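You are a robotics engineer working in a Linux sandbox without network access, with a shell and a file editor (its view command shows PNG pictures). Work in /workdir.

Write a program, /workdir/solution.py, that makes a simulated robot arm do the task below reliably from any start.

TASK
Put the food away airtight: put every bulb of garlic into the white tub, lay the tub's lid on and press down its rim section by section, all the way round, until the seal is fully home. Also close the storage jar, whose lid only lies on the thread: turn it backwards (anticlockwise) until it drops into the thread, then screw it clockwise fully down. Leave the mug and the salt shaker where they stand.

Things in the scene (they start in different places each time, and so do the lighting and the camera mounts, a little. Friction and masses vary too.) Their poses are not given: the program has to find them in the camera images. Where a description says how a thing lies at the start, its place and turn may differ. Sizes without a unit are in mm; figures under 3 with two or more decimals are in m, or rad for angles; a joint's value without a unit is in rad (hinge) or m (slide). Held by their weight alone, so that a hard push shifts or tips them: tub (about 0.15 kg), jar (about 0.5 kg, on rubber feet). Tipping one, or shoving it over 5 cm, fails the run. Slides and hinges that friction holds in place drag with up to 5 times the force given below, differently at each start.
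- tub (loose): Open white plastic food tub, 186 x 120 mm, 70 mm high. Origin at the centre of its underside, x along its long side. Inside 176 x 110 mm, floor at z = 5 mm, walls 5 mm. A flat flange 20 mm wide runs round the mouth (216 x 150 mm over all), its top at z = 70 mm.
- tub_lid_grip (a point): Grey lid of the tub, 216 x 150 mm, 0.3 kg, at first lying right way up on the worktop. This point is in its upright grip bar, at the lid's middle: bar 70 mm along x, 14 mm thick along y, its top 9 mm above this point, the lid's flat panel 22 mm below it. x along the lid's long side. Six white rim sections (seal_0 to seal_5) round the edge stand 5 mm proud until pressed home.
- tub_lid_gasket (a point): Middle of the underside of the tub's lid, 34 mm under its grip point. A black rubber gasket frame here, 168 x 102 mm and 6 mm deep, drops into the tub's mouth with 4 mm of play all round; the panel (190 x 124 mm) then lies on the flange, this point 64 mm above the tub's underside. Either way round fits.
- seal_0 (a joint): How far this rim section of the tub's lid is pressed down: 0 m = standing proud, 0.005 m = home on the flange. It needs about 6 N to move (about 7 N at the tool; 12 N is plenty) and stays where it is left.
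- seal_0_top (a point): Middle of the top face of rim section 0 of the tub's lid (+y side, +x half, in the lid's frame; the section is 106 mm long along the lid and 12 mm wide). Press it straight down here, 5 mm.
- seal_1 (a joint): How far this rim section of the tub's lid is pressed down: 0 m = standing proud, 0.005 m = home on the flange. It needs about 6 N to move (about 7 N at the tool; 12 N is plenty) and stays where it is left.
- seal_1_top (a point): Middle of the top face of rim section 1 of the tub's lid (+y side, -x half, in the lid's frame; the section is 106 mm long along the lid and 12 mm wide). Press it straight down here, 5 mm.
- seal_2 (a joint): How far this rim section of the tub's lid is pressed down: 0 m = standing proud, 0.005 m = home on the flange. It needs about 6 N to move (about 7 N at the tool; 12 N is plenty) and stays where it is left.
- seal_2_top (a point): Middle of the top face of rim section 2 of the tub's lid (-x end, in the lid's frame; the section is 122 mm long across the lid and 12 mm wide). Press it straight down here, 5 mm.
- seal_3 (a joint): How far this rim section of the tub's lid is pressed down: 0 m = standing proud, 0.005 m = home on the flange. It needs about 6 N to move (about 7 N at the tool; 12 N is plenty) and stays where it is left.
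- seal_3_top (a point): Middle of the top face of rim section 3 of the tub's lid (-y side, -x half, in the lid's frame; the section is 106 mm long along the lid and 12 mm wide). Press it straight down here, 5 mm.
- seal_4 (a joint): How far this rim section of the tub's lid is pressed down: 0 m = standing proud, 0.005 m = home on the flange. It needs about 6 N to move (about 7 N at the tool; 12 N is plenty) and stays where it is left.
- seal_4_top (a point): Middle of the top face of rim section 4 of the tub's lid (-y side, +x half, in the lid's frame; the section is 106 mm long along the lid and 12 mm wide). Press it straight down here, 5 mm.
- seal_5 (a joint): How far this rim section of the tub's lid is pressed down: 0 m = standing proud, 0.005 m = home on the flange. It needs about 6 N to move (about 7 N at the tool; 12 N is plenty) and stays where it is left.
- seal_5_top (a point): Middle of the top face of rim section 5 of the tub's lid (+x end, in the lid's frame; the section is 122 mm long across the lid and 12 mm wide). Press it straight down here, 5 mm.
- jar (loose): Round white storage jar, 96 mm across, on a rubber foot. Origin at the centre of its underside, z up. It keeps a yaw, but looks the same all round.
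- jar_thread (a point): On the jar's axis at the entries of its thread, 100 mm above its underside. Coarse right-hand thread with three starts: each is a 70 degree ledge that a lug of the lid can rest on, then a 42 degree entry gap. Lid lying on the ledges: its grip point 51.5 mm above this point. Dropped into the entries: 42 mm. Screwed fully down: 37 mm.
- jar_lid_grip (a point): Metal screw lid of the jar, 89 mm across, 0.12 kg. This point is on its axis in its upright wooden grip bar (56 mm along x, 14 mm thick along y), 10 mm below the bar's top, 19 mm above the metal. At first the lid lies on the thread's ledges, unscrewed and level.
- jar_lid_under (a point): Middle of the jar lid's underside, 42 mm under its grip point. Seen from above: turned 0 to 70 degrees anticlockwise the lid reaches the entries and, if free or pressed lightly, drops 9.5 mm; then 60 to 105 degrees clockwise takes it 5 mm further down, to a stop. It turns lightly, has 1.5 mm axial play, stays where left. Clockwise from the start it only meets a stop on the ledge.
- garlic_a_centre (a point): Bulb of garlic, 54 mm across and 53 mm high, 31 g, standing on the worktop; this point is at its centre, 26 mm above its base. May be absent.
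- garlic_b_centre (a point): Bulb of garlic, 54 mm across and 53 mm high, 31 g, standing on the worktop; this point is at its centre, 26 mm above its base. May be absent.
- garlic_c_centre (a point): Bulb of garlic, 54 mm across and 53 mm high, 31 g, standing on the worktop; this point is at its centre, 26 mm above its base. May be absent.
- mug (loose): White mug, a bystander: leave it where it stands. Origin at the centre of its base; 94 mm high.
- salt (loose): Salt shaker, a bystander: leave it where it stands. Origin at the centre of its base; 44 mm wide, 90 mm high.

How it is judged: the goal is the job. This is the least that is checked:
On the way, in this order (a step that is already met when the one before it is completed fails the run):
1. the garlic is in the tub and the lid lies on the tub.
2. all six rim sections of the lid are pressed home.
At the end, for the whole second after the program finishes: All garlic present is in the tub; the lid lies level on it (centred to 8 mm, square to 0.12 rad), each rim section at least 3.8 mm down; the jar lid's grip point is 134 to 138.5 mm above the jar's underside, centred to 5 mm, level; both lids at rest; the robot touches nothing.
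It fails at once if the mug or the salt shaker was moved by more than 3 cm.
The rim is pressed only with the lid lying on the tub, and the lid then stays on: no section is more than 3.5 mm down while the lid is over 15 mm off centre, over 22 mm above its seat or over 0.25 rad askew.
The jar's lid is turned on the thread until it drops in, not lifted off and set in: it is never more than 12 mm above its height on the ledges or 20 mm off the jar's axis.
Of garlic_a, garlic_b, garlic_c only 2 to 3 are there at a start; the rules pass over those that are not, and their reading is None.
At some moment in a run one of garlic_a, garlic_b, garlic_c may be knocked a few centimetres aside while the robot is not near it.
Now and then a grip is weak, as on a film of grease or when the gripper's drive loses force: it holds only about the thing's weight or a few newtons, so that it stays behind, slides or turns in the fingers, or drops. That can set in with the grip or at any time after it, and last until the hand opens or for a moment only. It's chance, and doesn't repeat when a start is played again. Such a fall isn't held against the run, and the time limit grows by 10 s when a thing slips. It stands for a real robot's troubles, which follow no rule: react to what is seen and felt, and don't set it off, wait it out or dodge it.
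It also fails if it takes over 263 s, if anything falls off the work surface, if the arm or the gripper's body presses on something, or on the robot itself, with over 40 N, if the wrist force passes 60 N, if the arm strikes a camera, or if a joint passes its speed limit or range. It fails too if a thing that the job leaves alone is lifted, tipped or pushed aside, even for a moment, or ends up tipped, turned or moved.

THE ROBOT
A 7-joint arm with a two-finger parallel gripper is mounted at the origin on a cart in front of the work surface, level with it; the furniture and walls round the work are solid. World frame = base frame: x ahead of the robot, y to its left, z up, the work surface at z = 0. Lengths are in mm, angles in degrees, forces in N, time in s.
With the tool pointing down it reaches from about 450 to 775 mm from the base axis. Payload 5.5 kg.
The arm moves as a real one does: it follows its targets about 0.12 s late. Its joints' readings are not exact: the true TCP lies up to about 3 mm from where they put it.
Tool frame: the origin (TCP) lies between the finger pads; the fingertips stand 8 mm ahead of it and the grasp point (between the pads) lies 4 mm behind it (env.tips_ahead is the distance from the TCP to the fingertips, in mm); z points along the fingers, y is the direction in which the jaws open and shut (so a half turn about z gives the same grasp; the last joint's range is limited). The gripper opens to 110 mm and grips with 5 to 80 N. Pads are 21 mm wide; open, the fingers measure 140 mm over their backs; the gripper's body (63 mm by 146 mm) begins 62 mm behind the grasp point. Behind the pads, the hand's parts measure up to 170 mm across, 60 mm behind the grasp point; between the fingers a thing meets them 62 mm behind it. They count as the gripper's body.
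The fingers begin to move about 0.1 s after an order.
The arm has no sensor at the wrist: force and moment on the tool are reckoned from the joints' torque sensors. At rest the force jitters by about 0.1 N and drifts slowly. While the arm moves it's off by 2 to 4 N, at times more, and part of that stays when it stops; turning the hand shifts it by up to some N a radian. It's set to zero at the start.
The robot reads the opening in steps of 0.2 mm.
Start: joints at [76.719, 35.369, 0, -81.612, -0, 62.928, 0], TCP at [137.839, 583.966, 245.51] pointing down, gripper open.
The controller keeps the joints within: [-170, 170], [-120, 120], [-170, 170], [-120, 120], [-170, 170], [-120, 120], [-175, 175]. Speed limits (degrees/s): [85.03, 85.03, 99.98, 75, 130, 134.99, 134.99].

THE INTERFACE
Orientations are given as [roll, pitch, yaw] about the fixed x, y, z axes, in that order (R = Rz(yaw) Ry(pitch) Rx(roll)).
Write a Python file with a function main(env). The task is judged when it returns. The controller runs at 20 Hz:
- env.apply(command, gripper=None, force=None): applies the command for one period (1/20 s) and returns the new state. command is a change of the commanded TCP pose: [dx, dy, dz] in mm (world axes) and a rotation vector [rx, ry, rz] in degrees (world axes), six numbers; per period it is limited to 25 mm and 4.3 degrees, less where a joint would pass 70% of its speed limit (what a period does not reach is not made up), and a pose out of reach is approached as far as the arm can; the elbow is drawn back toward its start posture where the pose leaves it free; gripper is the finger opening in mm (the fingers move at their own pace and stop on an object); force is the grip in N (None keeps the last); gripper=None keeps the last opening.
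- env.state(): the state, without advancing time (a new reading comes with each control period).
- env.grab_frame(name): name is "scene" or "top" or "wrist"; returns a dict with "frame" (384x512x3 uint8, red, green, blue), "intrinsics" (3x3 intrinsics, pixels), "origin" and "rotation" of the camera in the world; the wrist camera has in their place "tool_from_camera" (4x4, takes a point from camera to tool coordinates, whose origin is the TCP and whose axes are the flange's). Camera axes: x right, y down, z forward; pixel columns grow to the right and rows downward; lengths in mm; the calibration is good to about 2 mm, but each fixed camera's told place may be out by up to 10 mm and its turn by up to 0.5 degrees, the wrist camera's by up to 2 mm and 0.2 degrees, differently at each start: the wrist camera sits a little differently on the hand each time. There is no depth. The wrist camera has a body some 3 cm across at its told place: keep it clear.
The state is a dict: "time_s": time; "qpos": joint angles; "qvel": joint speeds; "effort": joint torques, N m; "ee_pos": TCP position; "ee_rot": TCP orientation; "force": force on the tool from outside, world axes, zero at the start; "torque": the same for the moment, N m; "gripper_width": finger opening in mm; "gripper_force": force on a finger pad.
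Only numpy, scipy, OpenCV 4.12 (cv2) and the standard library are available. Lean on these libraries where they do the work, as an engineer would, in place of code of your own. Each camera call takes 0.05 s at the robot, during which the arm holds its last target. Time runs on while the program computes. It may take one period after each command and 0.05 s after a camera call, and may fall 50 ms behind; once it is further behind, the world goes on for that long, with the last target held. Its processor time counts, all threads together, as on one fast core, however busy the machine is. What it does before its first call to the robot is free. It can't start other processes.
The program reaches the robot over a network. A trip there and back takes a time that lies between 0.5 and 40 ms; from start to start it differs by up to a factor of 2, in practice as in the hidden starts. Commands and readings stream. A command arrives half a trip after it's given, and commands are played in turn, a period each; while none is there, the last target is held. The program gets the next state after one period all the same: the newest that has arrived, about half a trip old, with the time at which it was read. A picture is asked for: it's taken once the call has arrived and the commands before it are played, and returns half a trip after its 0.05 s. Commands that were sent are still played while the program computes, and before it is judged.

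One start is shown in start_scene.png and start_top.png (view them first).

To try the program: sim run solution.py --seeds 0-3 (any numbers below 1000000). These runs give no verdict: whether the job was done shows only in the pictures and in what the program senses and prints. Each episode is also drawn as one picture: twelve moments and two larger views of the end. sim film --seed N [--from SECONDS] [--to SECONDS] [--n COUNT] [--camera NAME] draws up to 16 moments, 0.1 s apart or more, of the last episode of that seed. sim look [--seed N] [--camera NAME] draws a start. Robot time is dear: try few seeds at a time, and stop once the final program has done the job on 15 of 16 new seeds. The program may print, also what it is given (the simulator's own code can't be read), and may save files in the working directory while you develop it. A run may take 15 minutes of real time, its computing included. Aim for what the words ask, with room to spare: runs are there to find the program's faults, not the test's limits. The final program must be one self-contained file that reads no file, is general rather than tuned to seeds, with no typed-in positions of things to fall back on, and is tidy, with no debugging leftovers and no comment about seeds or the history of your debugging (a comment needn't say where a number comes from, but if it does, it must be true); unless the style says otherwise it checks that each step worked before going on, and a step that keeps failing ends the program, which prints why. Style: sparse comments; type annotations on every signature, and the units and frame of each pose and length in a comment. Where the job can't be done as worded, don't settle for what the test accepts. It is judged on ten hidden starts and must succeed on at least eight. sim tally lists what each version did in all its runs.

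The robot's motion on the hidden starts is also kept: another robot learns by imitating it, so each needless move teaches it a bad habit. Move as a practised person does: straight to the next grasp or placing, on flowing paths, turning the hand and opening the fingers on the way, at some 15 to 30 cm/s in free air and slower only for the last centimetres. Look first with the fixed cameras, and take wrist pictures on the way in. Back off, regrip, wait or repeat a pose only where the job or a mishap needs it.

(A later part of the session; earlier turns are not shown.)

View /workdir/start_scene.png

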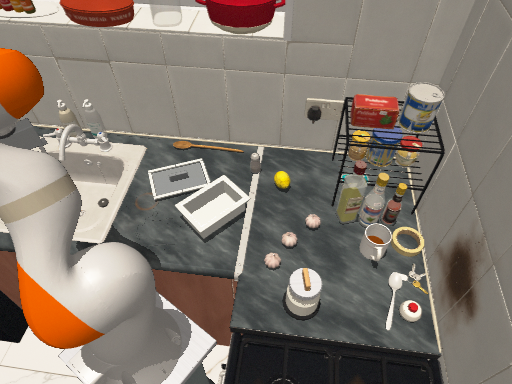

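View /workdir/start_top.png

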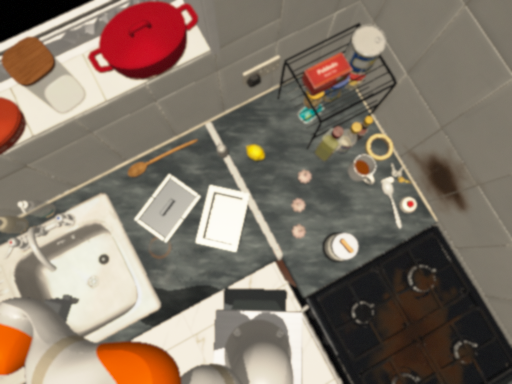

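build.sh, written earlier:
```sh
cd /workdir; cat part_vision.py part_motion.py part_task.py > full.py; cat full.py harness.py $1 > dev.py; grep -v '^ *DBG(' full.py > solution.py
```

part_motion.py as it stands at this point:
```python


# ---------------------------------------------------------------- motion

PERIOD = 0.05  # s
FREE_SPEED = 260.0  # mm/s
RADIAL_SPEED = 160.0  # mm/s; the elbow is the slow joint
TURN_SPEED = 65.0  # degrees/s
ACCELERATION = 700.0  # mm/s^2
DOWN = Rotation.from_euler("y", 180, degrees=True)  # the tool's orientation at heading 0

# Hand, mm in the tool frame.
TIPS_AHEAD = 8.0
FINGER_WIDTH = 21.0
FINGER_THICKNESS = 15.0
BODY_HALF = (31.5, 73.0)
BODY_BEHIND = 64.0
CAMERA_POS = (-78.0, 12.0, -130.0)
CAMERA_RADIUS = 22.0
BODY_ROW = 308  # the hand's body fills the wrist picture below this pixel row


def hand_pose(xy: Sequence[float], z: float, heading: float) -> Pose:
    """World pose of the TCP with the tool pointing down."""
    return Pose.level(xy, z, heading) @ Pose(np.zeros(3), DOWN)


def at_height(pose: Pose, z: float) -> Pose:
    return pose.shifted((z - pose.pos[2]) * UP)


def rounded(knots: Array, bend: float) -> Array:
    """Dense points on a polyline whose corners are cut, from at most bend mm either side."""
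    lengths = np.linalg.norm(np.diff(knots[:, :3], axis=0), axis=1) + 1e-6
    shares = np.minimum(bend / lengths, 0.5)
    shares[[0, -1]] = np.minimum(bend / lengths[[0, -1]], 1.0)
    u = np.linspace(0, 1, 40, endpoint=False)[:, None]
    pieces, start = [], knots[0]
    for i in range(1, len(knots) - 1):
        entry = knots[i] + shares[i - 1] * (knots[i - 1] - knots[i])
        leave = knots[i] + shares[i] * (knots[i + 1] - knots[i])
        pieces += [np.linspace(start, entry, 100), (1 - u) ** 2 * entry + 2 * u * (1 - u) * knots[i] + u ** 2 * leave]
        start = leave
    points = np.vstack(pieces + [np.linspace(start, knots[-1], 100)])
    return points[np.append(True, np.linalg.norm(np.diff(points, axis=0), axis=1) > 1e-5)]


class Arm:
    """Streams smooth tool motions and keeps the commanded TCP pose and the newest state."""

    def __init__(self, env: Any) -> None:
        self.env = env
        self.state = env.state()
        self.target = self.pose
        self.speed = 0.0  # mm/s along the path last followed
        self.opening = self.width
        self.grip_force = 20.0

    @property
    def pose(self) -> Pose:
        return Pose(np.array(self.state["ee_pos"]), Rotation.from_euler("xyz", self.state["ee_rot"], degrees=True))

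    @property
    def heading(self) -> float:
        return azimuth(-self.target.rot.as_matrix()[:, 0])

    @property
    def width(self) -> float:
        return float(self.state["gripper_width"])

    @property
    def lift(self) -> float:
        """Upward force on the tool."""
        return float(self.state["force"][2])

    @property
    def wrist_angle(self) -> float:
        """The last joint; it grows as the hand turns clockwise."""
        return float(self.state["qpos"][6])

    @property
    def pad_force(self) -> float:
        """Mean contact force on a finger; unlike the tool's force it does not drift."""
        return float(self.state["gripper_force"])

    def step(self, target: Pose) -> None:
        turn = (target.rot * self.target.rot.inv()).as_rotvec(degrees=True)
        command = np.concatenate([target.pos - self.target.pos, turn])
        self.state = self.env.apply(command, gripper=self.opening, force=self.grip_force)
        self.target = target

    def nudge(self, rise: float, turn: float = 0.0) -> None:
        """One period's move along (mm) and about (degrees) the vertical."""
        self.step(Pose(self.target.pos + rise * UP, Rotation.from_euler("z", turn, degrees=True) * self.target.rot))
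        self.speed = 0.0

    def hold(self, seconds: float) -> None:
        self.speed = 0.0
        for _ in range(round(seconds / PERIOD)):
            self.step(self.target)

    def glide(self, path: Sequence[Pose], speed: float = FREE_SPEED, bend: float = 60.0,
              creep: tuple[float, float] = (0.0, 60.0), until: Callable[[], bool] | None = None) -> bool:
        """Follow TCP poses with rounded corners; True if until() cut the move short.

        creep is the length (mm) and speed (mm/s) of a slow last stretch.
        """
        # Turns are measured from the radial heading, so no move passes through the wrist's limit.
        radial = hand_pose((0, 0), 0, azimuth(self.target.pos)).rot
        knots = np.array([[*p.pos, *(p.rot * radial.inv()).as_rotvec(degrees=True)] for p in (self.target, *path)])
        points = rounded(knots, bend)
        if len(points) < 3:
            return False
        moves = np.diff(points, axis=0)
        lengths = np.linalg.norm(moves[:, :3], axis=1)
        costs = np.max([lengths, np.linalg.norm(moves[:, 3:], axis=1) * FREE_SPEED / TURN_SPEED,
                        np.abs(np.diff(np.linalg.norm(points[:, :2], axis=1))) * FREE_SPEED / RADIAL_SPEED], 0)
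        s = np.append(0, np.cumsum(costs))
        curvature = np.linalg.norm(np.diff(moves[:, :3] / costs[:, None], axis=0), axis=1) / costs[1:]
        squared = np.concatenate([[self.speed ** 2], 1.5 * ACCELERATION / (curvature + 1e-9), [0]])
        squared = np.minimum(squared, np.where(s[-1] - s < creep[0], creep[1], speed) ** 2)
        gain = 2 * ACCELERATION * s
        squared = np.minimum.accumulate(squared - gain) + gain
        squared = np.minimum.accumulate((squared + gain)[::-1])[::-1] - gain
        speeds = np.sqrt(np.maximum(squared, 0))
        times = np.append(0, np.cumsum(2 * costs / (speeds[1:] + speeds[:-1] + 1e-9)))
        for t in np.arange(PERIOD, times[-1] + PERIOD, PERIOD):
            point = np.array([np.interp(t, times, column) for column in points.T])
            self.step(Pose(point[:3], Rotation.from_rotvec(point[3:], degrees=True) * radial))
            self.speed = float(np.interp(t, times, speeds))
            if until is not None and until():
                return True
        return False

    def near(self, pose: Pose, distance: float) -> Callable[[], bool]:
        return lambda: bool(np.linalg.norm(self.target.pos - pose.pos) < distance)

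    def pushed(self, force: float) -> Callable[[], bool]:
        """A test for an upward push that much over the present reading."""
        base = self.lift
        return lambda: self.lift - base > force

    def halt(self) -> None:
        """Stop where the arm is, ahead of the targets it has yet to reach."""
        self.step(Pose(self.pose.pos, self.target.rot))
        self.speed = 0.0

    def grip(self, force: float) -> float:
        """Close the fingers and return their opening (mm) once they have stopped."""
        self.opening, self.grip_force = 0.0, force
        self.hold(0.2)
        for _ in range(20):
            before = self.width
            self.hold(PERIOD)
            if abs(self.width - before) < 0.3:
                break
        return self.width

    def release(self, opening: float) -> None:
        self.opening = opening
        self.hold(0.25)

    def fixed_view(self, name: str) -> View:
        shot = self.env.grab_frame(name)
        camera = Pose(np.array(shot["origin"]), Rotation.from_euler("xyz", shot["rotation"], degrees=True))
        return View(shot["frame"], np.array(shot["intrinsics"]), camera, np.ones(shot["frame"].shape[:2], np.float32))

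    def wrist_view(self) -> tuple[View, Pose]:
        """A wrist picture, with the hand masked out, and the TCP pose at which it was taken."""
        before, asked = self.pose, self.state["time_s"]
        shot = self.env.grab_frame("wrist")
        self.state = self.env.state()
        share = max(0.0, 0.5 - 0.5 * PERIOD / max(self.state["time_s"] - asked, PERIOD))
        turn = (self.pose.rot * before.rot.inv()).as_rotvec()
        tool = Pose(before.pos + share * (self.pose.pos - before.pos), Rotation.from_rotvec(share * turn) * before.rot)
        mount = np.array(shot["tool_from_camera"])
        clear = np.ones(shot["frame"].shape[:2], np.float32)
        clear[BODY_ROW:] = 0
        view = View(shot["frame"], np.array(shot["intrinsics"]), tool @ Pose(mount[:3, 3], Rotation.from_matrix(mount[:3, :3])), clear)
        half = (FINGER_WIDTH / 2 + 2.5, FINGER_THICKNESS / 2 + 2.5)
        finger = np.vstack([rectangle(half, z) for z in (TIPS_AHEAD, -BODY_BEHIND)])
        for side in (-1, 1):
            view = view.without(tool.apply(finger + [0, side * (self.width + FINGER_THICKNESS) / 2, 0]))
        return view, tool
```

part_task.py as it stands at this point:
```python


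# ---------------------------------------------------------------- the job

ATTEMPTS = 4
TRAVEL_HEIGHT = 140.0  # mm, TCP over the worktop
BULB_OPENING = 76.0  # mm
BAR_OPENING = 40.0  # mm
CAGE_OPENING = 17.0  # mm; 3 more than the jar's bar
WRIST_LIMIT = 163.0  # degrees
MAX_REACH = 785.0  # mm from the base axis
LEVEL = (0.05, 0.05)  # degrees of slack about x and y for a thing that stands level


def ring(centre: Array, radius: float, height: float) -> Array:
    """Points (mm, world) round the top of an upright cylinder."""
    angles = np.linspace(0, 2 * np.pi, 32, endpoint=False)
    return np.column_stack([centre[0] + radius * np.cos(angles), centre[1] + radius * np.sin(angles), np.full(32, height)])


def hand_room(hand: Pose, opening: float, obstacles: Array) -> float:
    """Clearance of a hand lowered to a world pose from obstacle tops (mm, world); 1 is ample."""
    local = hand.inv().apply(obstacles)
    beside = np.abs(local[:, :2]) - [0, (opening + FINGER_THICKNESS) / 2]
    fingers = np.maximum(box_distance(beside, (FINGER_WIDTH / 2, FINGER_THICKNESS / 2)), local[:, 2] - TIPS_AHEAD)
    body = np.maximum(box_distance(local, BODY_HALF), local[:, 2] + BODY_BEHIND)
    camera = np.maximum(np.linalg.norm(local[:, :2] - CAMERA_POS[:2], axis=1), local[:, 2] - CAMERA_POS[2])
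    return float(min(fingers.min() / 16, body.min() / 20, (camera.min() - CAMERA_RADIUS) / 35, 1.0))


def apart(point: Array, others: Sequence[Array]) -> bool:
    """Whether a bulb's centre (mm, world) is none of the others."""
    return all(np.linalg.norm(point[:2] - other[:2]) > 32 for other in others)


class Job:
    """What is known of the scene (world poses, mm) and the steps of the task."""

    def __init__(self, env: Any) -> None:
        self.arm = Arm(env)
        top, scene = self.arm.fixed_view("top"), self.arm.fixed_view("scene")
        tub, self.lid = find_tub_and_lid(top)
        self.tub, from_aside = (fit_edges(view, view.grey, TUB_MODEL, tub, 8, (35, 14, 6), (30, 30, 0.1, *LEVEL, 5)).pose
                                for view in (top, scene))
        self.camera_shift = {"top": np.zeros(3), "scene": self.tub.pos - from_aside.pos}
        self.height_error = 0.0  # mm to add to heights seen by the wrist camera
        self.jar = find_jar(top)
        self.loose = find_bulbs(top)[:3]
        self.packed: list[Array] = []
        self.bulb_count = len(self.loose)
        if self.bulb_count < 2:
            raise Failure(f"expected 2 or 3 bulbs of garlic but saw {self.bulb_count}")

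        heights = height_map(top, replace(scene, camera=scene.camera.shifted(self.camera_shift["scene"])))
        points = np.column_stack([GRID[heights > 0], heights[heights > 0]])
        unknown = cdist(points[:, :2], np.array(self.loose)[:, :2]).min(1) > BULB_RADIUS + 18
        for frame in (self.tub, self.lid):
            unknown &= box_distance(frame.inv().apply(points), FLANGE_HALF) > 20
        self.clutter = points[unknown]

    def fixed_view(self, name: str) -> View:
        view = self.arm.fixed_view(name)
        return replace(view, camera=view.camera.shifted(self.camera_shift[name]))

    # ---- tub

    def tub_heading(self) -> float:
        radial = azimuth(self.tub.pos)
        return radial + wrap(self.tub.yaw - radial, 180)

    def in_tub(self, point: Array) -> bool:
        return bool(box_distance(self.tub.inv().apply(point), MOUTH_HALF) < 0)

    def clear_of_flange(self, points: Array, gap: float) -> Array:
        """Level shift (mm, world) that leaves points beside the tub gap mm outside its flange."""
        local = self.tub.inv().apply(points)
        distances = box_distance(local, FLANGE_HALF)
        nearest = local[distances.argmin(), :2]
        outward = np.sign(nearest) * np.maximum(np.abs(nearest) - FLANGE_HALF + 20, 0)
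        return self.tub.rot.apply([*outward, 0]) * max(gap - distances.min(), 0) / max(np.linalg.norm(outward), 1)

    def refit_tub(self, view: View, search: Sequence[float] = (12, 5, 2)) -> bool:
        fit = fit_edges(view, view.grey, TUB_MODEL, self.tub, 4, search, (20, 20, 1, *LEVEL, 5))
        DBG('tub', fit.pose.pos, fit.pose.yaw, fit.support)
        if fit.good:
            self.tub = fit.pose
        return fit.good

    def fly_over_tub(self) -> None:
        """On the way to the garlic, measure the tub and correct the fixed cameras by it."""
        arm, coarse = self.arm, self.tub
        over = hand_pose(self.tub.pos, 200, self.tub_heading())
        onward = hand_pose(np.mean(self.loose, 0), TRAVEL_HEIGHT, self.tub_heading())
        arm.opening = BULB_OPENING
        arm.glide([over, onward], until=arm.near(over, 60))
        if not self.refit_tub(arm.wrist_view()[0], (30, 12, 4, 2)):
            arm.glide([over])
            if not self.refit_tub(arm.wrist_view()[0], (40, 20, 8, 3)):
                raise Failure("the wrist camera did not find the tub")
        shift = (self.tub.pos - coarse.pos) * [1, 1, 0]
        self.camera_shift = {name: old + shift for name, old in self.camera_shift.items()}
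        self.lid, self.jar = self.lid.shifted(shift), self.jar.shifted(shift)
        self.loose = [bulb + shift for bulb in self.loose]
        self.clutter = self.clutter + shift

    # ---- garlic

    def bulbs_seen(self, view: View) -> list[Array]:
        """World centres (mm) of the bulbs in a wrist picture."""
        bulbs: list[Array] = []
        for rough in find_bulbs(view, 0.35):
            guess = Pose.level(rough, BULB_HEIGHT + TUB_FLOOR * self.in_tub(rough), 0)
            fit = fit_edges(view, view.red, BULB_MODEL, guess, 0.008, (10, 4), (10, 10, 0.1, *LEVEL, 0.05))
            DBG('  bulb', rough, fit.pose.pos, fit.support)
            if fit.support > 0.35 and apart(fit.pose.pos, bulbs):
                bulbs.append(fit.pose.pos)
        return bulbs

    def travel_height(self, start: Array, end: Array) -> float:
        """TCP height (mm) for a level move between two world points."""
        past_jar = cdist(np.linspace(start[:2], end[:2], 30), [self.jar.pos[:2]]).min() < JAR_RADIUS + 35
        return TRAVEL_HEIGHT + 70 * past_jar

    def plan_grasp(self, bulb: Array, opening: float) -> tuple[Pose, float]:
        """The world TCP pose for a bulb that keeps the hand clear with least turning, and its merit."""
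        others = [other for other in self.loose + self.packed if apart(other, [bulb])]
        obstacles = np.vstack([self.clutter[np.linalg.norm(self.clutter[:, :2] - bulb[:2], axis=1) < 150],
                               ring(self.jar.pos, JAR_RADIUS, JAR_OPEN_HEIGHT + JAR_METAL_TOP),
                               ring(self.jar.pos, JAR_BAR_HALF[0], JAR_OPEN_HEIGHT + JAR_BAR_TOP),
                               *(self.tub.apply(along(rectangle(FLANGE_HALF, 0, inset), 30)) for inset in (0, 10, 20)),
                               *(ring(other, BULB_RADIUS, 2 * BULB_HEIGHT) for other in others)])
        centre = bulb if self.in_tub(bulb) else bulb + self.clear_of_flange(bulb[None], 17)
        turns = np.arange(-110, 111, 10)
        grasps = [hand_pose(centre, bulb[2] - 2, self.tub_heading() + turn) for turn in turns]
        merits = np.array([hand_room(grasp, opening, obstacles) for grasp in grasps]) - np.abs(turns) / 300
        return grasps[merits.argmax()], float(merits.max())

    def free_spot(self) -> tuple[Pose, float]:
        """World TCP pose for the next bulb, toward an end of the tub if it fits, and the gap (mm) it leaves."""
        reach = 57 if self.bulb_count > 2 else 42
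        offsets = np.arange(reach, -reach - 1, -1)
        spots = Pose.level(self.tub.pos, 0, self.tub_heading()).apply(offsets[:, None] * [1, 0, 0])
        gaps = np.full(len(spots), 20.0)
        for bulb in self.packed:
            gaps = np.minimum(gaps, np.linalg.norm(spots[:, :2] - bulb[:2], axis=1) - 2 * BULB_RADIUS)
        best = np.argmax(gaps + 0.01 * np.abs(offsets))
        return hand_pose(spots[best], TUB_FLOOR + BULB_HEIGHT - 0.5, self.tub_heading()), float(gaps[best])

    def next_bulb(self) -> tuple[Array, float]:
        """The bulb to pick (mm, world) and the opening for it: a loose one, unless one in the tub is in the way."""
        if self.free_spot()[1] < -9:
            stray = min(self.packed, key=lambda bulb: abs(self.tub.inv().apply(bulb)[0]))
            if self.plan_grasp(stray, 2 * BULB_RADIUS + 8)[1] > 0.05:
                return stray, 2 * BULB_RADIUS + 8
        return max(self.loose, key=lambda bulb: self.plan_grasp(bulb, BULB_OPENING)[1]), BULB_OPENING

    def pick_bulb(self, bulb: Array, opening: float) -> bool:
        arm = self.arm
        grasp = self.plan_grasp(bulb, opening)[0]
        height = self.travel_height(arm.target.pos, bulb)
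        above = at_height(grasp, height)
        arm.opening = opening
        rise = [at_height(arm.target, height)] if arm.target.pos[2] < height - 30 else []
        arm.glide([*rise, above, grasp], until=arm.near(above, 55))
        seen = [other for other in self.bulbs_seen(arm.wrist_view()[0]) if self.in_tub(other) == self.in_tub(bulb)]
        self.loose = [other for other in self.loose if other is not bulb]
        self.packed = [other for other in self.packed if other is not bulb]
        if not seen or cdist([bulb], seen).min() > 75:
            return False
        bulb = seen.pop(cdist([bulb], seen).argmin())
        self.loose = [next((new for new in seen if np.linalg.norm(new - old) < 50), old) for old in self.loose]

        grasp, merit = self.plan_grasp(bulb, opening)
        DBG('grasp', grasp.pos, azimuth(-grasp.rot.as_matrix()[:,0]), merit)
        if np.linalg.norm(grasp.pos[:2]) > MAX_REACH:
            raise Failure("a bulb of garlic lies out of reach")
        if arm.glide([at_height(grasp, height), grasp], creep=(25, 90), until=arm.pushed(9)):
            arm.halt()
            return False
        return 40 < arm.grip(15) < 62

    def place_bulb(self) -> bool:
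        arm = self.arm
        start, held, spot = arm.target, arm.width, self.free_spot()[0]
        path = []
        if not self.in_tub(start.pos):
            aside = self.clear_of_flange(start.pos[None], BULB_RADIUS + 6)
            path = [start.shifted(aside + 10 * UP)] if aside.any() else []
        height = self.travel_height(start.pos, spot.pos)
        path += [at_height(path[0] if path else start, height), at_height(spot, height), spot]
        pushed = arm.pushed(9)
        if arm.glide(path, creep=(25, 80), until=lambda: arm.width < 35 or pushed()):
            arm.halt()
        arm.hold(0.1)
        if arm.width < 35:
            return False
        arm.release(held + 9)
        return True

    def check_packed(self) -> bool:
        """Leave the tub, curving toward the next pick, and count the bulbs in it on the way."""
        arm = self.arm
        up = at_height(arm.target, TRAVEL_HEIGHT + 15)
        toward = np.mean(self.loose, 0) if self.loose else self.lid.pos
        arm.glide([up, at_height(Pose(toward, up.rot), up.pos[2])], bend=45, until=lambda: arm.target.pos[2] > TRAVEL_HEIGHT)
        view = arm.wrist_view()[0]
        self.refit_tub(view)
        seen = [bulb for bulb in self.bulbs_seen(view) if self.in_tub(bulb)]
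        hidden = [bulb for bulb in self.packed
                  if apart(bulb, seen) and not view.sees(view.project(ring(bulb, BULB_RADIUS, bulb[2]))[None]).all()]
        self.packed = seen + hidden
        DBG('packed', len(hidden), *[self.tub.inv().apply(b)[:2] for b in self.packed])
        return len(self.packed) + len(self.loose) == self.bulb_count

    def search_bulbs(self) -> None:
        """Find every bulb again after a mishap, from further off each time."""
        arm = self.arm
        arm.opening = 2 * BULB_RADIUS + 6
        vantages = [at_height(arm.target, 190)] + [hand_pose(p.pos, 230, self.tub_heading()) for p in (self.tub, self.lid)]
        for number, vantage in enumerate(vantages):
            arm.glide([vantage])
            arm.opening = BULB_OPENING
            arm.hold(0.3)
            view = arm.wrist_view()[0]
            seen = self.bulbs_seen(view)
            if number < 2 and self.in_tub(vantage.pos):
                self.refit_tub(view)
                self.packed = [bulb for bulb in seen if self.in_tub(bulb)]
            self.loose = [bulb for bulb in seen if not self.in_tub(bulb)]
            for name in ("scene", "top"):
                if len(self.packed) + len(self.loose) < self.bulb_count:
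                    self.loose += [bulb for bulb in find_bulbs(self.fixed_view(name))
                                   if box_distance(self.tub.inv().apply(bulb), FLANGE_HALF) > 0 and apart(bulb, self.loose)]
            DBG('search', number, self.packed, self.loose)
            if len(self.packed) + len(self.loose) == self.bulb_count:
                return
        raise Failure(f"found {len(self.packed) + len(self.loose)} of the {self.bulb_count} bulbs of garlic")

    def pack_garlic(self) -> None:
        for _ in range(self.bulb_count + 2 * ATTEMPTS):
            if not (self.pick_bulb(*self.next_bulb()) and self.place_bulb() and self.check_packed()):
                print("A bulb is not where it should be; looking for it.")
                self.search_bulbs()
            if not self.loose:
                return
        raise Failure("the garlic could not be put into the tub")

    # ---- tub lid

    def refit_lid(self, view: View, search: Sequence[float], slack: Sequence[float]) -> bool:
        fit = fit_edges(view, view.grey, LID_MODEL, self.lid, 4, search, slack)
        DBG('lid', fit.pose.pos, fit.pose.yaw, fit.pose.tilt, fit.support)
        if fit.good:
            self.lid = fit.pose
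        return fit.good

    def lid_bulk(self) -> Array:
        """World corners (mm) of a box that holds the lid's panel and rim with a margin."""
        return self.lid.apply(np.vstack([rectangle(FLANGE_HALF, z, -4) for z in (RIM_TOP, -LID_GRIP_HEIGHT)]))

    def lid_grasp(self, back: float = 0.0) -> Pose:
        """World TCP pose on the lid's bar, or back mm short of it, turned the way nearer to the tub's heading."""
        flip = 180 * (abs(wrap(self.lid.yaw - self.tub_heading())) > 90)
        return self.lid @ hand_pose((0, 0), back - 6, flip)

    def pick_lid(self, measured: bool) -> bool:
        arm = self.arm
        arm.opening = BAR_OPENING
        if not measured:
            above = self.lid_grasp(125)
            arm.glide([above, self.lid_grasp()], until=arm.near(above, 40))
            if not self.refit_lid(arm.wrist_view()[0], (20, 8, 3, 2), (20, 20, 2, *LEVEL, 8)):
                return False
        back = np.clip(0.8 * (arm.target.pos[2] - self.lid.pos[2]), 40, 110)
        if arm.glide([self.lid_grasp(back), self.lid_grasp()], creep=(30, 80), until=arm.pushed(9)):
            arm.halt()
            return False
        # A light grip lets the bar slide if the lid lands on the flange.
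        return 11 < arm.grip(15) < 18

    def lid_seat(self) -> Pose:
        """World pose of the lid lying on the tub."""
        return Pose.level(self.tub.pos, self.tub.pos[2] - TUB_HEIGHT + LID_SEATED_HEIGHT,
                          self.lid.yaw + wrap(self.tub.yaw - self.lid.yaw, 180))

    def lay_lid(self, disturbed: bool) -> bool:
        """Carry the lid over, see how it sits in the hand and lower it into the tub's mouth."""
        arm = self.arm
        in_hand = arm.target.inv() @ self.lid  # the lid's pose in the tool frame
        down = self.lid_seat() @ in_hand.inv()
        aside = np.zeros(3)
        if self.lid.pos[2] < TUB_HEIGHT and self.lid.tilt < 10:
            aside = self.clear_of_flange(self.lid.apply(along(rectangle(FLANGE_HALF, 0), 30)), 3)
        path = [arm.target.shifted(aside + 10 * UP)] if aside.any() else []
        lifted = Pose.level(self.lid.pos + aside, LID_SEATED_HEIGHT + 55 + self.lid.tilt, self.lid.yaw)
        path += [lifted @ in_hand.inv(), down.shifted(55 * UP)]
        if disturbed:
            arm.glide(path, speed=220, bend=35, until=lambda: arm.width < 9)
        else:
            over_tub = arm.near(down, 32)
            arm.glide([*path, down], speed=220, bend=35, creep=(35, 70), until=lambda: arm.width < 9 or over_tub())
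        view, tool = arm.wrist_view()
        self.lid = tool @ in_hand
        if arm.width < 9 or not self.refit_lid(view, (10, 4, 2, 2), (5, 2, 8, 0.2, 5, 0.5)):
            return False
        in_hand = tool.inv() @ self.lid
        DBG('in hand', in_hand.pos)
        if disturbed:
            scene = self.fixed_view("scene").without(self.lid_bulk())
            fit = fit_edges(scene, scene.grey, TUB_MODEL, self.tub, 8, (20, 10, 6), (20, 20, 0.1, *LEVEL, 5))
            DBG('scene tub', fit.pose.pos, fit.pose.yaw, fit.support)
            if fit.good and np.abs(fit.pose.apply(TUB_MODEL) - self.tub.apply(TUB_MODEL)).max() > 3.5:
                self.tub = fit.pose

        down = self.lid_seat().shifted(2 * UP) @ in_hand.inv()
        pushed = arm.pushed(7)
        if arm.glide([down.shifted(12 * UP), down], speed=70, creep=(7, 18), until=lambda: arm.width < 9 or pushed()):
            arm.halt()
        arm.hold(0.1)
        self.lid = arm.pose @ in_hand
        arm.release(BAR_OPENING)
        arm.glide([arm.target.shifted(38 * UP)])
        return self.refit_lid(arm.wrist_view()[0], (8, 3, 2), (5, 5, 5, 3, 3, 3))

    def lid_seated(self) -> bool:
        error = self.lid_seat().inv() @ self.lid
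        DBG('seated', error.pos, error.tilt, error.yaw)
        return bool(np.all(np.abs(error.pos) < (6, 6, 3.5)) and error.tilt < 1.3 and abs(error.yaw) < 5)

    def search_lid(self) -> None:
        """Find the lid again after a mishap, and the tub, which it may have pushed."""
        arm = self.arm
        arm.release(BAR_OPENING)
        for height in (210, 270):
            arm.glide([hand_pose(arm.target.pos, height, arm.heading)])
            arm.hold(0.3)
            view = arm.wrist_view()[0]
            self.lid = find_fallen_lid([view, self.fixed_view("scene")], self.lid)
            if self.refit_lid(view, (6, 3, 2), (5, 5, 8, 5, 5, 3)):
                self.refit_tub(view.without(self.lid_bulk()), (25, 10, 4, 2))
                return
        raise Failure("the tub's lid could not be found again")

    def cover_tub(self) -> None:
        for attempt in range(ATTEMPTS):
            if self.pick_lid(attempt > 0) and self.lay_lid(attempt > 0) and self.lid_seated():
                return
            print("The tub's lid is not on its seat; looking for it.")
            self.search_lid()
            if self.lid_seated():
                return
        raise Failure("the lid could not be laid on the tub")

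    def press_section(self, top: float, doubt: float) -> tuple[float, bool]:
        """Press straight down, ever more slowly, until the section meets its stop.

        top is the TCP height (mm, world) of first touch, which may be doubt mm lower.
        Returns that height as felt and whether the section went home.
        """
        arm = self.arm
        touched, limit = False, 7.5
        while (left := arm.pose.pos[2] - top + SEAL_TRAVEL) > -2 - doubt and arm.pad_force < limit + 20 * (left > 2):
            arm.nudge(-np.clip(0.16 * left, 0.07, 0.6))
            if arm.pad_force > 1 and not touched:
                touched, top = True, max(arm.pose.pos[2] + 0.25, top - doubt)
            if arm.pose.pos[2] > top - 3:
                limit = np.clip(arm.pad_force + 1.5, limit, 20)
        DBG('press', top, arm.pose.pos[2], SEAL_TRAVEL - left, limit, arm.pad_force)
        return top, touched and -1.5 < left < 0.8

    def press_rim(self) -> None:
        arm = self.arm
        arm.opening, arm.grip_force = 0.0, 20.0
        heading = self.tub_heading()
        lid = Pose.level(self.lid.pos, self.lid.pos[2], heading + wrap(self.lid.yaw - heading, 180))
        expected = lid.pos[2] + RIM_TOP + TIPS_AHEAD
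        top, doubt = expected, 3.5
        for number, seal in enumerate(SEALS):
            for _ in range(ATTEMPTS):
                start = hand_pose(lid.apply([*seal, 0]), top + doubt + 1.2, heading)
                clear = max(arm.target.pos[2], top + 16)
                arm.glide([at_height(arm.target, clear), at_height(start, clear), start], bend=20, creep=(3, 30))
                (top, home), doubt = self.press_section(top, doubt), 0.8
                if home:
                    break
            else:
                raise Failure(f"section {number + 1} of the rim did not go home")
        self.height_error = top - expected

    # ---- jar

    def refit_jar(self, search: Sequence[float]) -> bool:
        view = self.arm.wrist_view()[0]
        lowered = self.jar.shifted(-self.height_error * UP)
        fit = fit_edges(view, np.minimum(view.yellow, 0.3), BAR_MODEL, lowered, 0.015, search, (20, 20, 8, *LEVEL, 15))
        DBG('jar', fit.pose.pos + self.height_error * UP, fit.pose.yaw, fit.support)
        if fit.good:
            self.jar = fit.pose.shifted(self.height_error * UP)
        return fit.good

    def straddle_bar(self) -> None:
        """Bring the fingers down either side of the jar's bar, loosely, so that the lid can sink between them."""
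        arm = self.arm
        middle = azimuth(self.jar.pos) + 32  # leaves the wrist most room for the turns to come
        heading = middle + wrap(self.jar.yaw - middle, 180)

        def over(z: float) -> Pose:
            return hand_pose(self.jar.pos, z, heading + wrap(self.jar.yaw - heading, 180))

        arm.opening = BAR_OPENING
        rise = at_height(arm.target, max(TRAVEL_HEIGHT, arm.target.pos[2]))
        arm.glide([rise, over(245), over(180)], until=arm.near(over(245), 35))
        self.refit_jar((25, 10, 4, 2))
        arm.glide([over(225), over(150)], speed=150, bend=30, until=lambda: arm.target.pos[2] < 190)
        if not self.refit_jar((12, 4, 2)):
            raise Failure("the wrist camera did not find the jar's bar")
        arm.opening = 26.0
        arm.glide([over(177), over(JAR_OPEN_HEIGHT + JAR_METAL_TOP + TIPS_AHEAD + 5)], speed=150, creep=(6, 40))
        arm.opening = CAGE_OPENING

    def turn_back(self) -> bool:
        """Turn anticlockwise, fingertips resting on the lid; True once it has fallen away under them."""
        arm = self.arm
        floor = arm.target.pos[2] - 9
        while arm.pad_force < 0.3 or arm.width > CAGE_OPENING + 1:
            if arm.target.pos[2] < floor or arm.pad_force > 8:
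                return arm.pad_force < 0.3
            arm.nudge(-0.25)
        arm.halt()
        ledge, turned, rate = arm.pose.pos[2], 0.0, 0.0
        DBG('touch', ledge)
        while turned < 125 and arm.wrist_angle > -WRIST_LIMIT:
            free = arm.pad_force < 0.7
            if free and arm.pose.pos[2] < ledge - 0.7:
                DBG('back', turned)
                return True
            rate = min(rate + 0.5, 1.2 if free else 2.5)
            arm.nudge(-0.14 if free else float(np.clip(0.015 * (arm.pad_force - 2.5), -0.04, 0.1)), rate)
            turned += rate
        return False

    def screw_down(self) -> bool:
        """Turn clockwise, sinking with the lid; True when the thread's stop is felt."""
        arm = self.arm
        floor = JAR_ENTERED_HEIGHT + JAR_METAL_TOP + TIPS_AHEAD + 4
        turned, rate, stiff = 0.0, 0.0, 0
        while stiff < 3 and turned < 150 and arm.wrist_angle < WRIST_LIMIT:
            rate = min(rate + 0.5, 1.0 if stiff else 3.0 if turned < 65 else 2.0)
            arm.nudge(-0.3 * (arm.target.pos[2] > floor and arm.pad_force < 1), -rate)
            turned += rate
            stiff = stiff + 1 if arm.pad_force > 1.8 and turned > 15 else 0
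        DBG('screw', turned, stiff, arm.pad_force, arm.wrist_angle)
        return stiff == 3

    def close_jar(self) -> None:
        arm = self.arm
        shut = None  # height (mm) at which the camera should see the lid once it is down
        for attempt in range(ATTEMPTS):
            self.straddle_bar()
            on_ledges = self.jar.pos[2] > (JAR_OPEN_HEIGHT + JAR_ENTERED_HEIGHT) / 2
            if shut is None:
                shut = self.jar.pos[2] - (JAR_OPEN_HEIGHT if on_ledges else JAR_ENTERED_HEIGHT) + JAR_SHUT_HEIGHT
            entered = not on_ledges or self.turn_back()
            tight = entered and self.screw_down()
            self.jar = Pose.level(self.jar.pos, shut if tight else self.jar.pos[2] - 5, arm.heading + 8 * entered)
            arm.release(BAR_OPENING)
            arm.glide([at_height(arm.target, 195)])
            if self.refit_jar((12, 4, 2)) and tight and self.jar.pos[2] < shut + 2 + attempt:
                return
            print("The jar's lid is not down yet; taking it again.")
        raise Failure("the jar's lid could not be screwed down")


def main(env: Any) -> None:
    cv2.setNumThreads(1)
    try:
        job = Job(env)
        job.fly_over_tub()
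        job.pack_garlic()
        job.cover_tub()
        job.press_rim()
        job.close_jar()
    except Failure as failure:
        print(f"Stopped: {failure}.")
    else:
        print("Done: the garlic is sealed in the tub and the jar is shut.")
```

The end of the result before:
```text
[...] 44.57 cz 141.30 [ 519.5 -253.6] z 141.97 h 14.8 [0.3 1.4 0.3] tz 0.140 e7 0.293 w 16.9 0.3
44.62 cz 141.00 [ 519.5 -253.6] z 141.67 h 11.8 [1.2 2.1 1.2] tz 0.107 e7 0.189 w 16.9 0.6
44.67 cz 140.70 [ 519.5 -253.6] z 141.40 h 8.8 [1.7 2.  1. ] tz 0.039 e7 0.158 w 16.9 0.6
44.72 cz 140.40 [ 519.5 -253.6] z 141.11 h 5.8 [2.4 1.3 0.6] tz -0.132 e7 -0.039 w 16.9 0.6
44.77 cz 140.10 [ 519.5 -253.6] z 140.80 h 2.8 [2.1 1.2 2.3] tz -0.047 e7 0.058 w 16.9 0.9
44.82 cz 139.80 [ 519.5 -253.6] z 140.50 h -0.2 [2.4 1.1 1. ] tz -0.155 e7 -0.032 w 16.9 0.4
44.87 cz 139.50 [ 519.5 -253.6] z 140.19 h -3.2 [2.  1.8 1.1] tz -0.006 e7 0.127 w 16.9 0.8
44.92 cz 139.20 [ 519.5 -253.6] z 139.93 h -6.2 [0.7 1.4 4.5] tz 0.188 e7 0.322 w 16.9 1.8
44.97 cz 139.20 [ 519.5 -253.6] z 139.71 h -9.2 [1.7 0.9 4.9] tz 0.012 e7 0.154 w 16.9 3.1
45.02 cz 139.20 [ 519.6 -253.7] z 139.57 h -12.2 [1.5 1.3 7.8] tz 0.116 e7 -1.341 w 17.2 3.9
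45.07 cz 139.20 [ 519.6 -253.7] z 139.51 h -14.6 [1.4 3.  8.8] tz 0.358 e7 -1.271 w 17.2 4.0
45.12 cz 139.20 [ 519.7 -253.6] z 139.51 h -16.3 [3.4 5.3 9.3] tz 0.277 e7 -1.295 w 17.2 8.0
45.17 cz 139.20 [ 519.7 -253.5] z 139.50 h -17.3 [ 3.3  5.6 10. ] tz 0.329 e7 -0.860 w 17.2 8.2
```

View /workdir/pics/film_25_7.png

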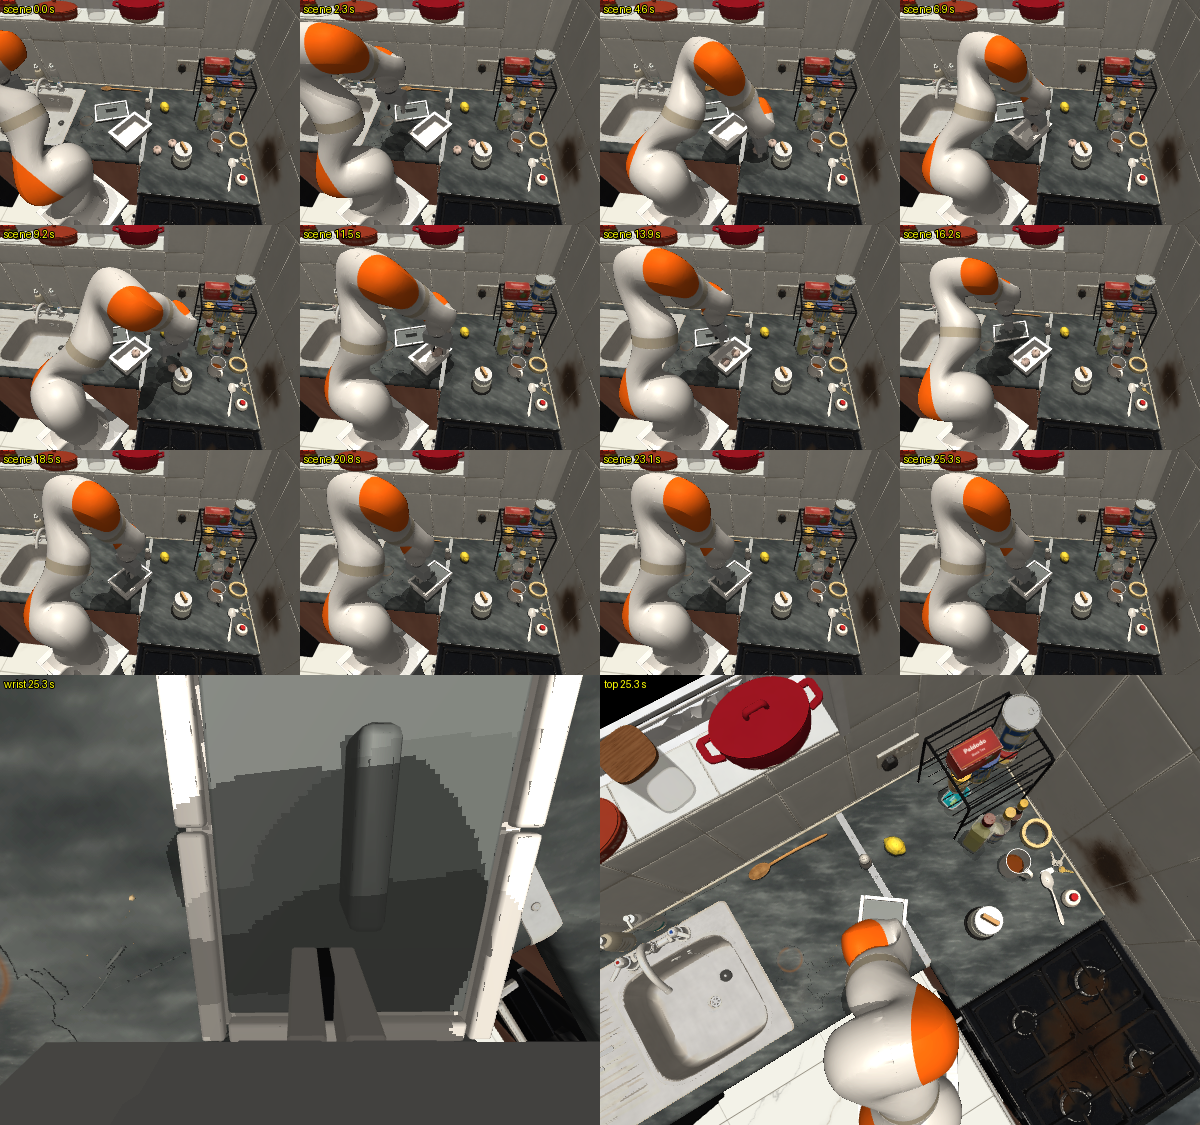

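```bash
cd /workdir; python3 - <<'E'
s=open('part_motion.py').read()
s=s.replace('''# Hand, mm in the tool frame.
''','''SHOULDER = np.array([0.0, 0.0, 360.0])  # mm, world
MIN_STRETCH = 422.0  # mm from shoulder to wrist; any nearer and the elbow is close to its limit

# Hand, mm in the tool frame.
WRIST_POS = (0.0, 0.0, -275.0)
''').replace("heading 0\n\nSHOULDER","heading 0\nSHOULDER")
s=s.replace('''def rounded(''','''def stretch(hand: Pose) -> float:
    return float(np.linalg.norm(hand.apply(WRIST_POS) - SHOULDER))


def leaned(hand: Pose, pivot: Sequence[float] = (0, 0, 0)) -> Pose:
    """A world TCP pose, tipped about a tool-frame point (mm) just enough to be reached near the base."""
    outward = hand.rot.inv().apply(hand.pos * [1, 1, 0])
    axis = np.cross(outward * (np.abs(outward) == np.abs(outward).max()), UP)
    for angle in range(35):
        turn = Rotation.from_rotvec(angle * axis / np.linalg.norm(axis), degrees=True)
        tipped = hand @ Pose(pivot - turn.apply(pivot), turn)
        if stretch(tipped) >= MIN_STRETCH:
            return tipped
    raise Failure("a place is too near the robot's base")


def rounded(''')
s=s.replace('''        moves = np.diff(points, axis=0)
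''','''        # Bow the path outward where it would pass too near the base.
        wrists = points[:, :3] + (Rotation.from_rotvec(points[:, 3:], degrees=True) * radial).apply(WRIST_POS)
        shortfall = np.maximum(MIN_STRETCH - 4 - np.linalg.norm(wrists - SHOULDER, axis=1), 0)
        points[1:, :2] *= (1 + shortfall / np.linalg.norm(points[:, :2], axis=1))[1:, None]

        moves = np.diff(points, axis=0)
''')
s=s.replace('''    @property
    def width''','''    @property
    def tip_height(self) -> float:
        """World height (mm) of the fingertips' lower edge."""
        return float(self.pose.apply(rectangle((FINGER_WIDTH / 2, 0), TIPS_AHEAD))[:, 2].min())

    @property
    def width''')
s=s.replace('''        self.opening = opening
        self.hold(0.25)
''','''        self.opening = opening
        self.hold(0.25)
''').replace('''                break
        return self.width''','''                break
        if np.linalg.norm(self.pose.pos - self.target.pos) > 2:
            self.target = self.pose  # the controller dropped part of a move
        return self.width''')
open('part_motion.py','w').write(s)

s=open('part_task.py').read()
s=s.replace("return grasps[merits.argmax()], float","return leaned(grasps[merits.argmax()]), float")
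s=s.replace("return hand_pose(spots[best], TUB_FLOOR + BULB_HEIGHT - 0.5, self.tub_heading()), float","return leaned(hand_pose(spots[best], TUB_FLOOR + BULB_HEIGHT - 0.5, self.tub_heading())), float")
a=s.index("    def press_section"); b=s.index("    # ---- jar")
s=s[:a]+'''    def press_section(self, top: float, doubt: float) -> tuple[float, bool]:
        """Press straight down, ever more slowly, until the section meets its stop.

        top is the world height (mm) of the section's top, which may be doubt mm lower.
        Returns that height as felt and whether the section went home.
        """
        arm = self.arm
        touched, drag, left = False, 6.0, SEAL_TRAVEL
        while left > -2 - doubt and arm.pad_force < drag + 1.5:
            arm.nudge(-np.clip(0.16 * left, 0.07, 0.6))
            if arm.pad_force > 1 and not touched:
                touched, top = True, max(arm.tip_height + 0.25, top - doubt)
            left = arm.tip_height - top + SEAL_TRAVEL
            if left > 2.5:
                drag = np.clip(arm.pad_force, drag, 18)
        DBG('press', top, arm.tip_height, SEAL_TRAVEL - left, drag, arm.pad_force, arm.pose.tilt)
        return top, touched and -1.5 < left < 0.8

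    def press_rim(self) -> None:
        arm = self.arm
        arm.opening, arm.grip_force = 0.0, 20.0
        heading = self.tub_heading()
        lid = Pose.level(self.lid.pos, self.lid.pos[2], heading + wrap(self.lid.yaw - heading, 180))
        top, doubt = lid.pos[2] + RIM_TOP, 3.5
        for number, seal in enumerate(SEALS):
            for _ in range(2):
                start = hand_pose(lid.apply([*seal, 0]), top + doubt + 1.2 + TIPS_AHEAD, heading)
                if stretch(start) < MIN_STRETCH:
                    # A leaning hand presses with the far edge of its fingertips.
                    start = leaned(start.shifted(start.rot.apply([FINGER_WIDTH / 2, 0, 0])), (-FINGER_WIDTH / 2, 0, TIPS_AHEAD))
                clear = max(arm.target.pos[2], top + 25)
                arm.glide([at_height(arm.target, clear), at_height(start, clear), start], bend=20, creep=(3, 30))
                (top, home), doubt = self.press_section(top, doubt), 1.0
                if home:
                    break
            else:
                raise Failure(f"section {number + 1} of the rim did not go home")
        self.height_error = top - lid.pos[2] - RIM_TOP

'''+s[b:]
a=s.index("        arm.opening = 26.0"); b=s.index("def main")
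s=s[:a]+'''        arm.opening = 26.0
        floor = (JAR_OPEN_HEIGHT + JAR_ENTERED_HEIGHT) / 2 + JAR_METAL_TOP + 1  # between the metal's two heights
        tips = np.clip(self.jar.pos[2] + 6.5, JAR_ENTERED_HEIGHT + 6, JAR_OPEN_HEIGHT + 4.5) + JAR_METAL_TOP
        arm.glide([over(177), over(tips + TIPS_AHEAD)], speed=150, creep=(6, 40))
        while arm.pad_force < 0.3 and arm.target.pos[2] - TIPS_AHEAD > floor:
            arm.nudge(-0.25)
        on_ledges = arm.pad_force >= 0.3
        if on_ledges:
            arm.halt()
        arm.opening = CAGE_OPENING
        DBG('straddle', on_ledges, arm.tip_height)
        return on_ledges

    def turn_back(self) -> bool:
        """Turn anticlockwise, fingertips resting on the lid; True once it has fallen away under them."""
        arm = self.arm
        ledge, turned, rate = arm.tip_height, 0.0, 0.0
        for _ in range(160):
            if arm.pad_force < 0.6:
                if arm.tip_height < ledge - 0.8:
                    DBG('back', turned)
                    return True
                rise, rate = -0.16, max(rate - 1, 0)
            else:
                rise, rate = np.clip(0.015 * (arm.pad_force - 2.5), -0.04, 0.1), min(rate + 0.5, 2.5)
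            if turned > 120 or arm.wrist_angle < -WRIST_LIMIT:
                break
            arm.nudge(rise, rate)
            turned += rate
        return False

    def screw_down(self) -> bool:
        """Turn clockwise; True when the thread's stop is felt."""
        arm = self.arm
        turned, rate, stiff = 0.0, 0.0, 0
        while stiff < 3 and turned < 150 and arm.wrist_angle < WRIST_LIMIT:
            rate = min(rate + 0.5, 1.0 if stiff else 3.0 if turned < 65 else 2.0)
            arm.nudge(0.0, -rate)
            turned += rate
            stiff = stiff + 1 if arm.pad_force > 1.6 and turned > 15 else 0
        DBG('screw', turned, stiff, arm.pad_force, arm.wrist_angle)
        return stiff == 3

    def close_jar(self) -> None:
        arm = self.arm
        shut = None  # world height (mm) at which the camera should see the lid once it is down
        for attempt in range(ATTEMPTS):
            on_ledges = self.straddle_bar()
            if shut is None:
                shut = self.jar.pos[2] - (JAR_OPEN_HEIGHT if on_ledges else JAR_ENTERED_HEIGHT) + JAR_SHUT_HEIGHT
            entered = not on_ledges or self.turn_back()
            tight = entered and self.screw_down()
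            self.jar = Pose.level(self.jar.pos, shut if tight else self.jar.pos[2] - 5, arm.heading + (8 if entered else -8))
            arm.release(BAR_OPENING)
            arm.glide([at_height(arm.target, 195)])
            if self.refit_jar((12, 4, 2)) and tight and self.jar.pos[2] < shut + 2 + attempt:
                return
            print("The jar's lid is not down yet; taking it again.")
        raise Failure("the jar's lid could not be screwed down")


'''+s[b:]
s=s.replace('''    def straddle_bar(self) -> None:
        """Bring the fingers down either side of the jar's bar, loosely, so that the lid can sink between them."""''','''    def straddle_bar(self) -> bool:
        """Bring the fingers down either side of the jar's bar, loosely, so that the lid can sink between them.

        Returns whether the fingertips met the lid up on the ledges; if not, it is already in the thread.
        """''')
open('part_task.py','w').write(s)
E
sh build.sh; sim run dev.py --seeds 7,8,3,4 | grep -v "  bulb"
```

```text
seed 7: ran (38.62 s, 3.89 s of it while the program computed)
  peaks (forces smoothed over 0.04 s; joint_speed as a share of its limit): {'wrist_N': 28.99, 'joint_speed': 0.63}
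  printed:
    2.63 tub [455.8   79.43  70.85] -6.6 1.0
    3.45 grasp [ 453.68 -112.74   24.  ] -36.6 0.44
    7.82 tub [456.6   78.9   70.59] -6.55 0.9
    7.82 packed 0 [43.47  1.32]
    8.73 grasp [ 539.29 -157.     24.  ] 63.45 0.41
    13.45 tub [456.2   78.85  69.82] -6.52 1.0
    13.45 packed 0 [-42.4    1.09] [41.28  1.32]
    14.41 lid [523.36 298.77  34.58] -42.47 0.0 0.99
    The tub's lid is not on its seat; looking for it.
    17.63 lid [523.61 299.59  34.66] -42.28 0.16 1.0
    17.63 tub [455.85  80.49  70.24] -6.6 1.0
    17.63 seated [ 42.14 225.43 -63.59] 0.16 -35.68
    22.23 lid [457.08  84.49 152.49] -7.12 0.08 0.83
    22.23 in hand [-0.11  0.69 -5.32]
    22.23 scene tub [445.89  78.84  70.24] -6.69 0.71
    24.39 lid [453.4   78.48 100.37] -6.61 1.9 0.89
    24.39 seated [7.5  0.51 2.12] 1.9 0.08
    The tub's lid is not on its seat; looking for it.
    25.70 lid [455.43  75.32 106.43] -5.8 5.93 0.84
    25.70 tub [445.89  78.84  70.24] -6.69 0.0
    25.70 seated [ 9.89 -2.38  8.18] 5.93 0.89
    The tub's lid is not on its seat; looking for it.
    29.79 lid [454.98  73.64 106.34] -5.08 6.24 0.82
    29.79 tub [445.89  78.84  70.24] -6.69 0.0
    29.79 seated [ 9.63 -4.1   8.09] 6.24 1.6
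    32.69 lid [442.73  78.34 146.28] -5.94 3.22 0.75
    32.69 in hand [5.8  0.22 0.4 ]
    32.69 scene tub [443.08  77.26  70.24] -5.87 0.7
    34.77 lid [439.03  78.55 100.88] -5.99 1.94 0.78
    34.77 seated [-4.15  0.86  2.63] 1.94 -0.13
    The tub's lid is not on its seat; looking for it.
    36.03 lid [438.66  78.12 100.94] -5.99 1.37 0.91
    36.03 tub [443.08  77.26  70.24] -5.87 0.0
    36.03 seated [-4.48  0.4   2.7 ] 1.37 -0.12
    Stopped: the lid could not be laid on the tub.
    log 3545_534
seed 8: ran (41.23 s, 0.19 s of it while the program computed)
  peaks (forces smoothed over 0.04 s; joint_speed as a share of its limit): {'wrist_N': 18.95, 'joint_speed': 0.48}
  printed:
    2.51 tub [444.05 103.28  71.19] 6.29 0.94
    3.92 grasp [ 640.51 -155.43   24.  ] 6.29 1.0
    8.74 tub [445.21 102.09  70.09] 6.29 0.83
    8.74 packed 0 [44.56  2.91]
    9.66 grasp [ 558.47 -155.83   24.01] 6.29 1.0
    14.47 tub [445.26 101.9   69.79] 6.15 0.89
    14.47 packed 0 [-40.76   1.73] [42.13  2.75]
    15.58 lid [521.57 326.77  34.39] -25.0 0.0 0.99
    18.85 lid [447.01 108.82 138.56] 5.18 0.09 0.85
    18.85 in hand [ 0.41  0.78 -5.54]
    20.57 lid [445.14 102.2   97.08] 6.04 0.3 0.87
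    20.57 seated [-0.08  0.31 -0.71] 0.3 -0.11
    23.12 press 82.99 77.86 5.12 6.12 8.95 16.01
    24.98 press 83.4 78.34 5.06 6.12 8.55 3.0
    27.12 press 83.86 78.9 4.96 6.11 8.49 0.0
    29.07 press 84.22 79.0 5.22 6.04 8.03 0.01
    30.98 press 84.01 78.86 5.15 6.11 7.62 0.0
    33.33 press 83.21 78.08 5.14 6.12 8.24 7.0
    34.77 jar [ 459.71 -259.73  141.66] 50.06 1.0
    35.24 jar [ 460.57 -256.77  151.44] 49.1 1.0
    36.61 straddle True 133.65
    37.16 back 1.5
    38.81 screw 81.5 3 2.97 -10.57
    39.66 jar [ 460.85 -255.41  136.99] -20.83 1.0
    Done: the garlic is sealed in the tub and the jar is shut.
    log 3317_482
seed 3: ran (40.58 s, 0.24 s of it while the program computed)
  peaks (forces smoothed over 0.04 s; joint_speed as a share of its limit): {'wrist_N': 19.2, 'joint_speed': 0.58}
  printed:
    2.91 tub [441.23  20.86  71.09] 1.53 0.96
    3.52 grasp [ 431.49 -122.58   24.  ] 1.53 0.85
    7.78 tub [442.46  19.38  70.96] 1.62 0.91
    7.78 packed 0 [41.52  1.89]
    8.29 grasp [ 532.67 -101.16   24.  ] -48.38 0.68
    12.86 tub [442.34  19.57  70.94] 1.44 0.98
    12.86 packed 0 [39.61  2.48] [-40.02   0.65]
    13.78 lid [423.77 274.34  34.54] -49.57 0.0 0.98
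    17.04 lid [441.33  24.9  137.49] 0.29 0.1 0.87
    17.04 in hand [ 0.66  0.27 -5.37]
    18.71 lid [441.99  19.56  97.95] 1.51 0.25 0.91
    18.71 seated [-0.35  0.01 -0.99] 0.25 0.06
    21.52 press 83.11 77.76 5.35 6.12 8.13 19.02
    23.57 press 83.37 78.03 5.34 6.12 8.39 8.0
    26.02 press 84.2 78.83 5.38 6.11 9.0 0.0
    27.93 press 84.0 78.97 5.02 6.11 8.23 0.02
    29.98 press 84.24 78.89 5.34 6.11 7.93 0.0
    32.52 press 83.31 77.98 5.34 6.0 8.45 9.0
    34.08 jar [ 507.51 -313.11  142.5 ] -72.78 1.0
    34.53 jar [ 508.03 -313.68  144.63] -72.86 1.0
    35.84 straddle False 129.21
    38.19 screw 109.5 3 4.04 135.11
    39.04 jar [ 508.57 -313.82  137.88] -172.19 1.0
    Done: the garlic is sealed in the tub and the jar is shut.
    log 3588_370
seed 4: ran (46.53 s, 0.23 s of it while the program computed)
  peaks (forces smoothed over 0.04 s; joint_speed as a share of its limit): {'wrist_N': 18.17, 'joint_speed': 0.66}
  printed:
    2.71 tub [504.67  81.71  68.78] -9.95 1.0
    3.58 grasp [ 554.28 -101.97   24.  ] -9.95 1.0
    7.88 tub [505.27  81.16  68.73] -9.72 0.98
    7.88 packed 0 [58.88  1.01]
    8.60 grasp [ 657.61 -133.92   24.  ] 10.28 0.93
    13.57 tub [505.12  81.29  67.86] -9.86 0.92
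    13.57 packed 0 [54.99  1.03] [-54.51   1.26]
    14.18 grasp [ 453.44 -103.93   24.  ] -49.86 0.7
    18.54 tub [504.98  81.79  68.57] -9.86 0.94
    18.54 packed 0 [-53.31   1.16] [57.35  1.03] [2.47 0.55]
    19.46 lid [509.42 346.08  32.4 ] 51.53 0.01 0.99
    22.82 lid [505.15  87.05 135.35] -8.42 0.3 0.87
    22.82 in hand [-0.05  0.14 -5.54]
    24.53 lid [504.89  81.89  95.61] -9.85 0.15 0.88
    24.53 seated [-0.1   0.09 -0.96] 0.15 0.0
    27.10 press 83.74 78.39 5.35 6.12 8.45 4.0
    29.25 press 83.99 78.8 5.2 6.11 8.4 0.0
    31.55 press 84.27 79.05 5.22 6.11 8.46 0.0
    33.65 press 84.5 79.17 5.34 6.0 7.92 0.01
    35.75 press 84.19 79.01 5.17 6.11 8.47 0.0
    38.05 press 83.84 78.69 5.15 6.11 8.4 0.01
    39.50 jar [ 446.23 -252.63  150.69] 71.64 1.0
    39.96 jar [ 446.57 -253.34  150.6 ] 71.85 1.0
    41.33 straddle True 133.63
    42.17 back 15.5
    44.12 screw 93.5 3 3.81 -34.39
    44.98 jar [ 445.96 -252.96  136.73] 4.19 1.0
    Done: the garlic is sealed in the tub and the jar is shut.
    log 3572_442
seed 3 drawn, picture: /workdir/pics/film_29_3.png
seed 4 drawn, picture: /workdir/pics/film_29_4.png
seed 7 drawn, picture: /workdir/pics/film_29_7.png
seed 8 drawn, picture: /workdir/pics/film_29_8.png
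4 run
```

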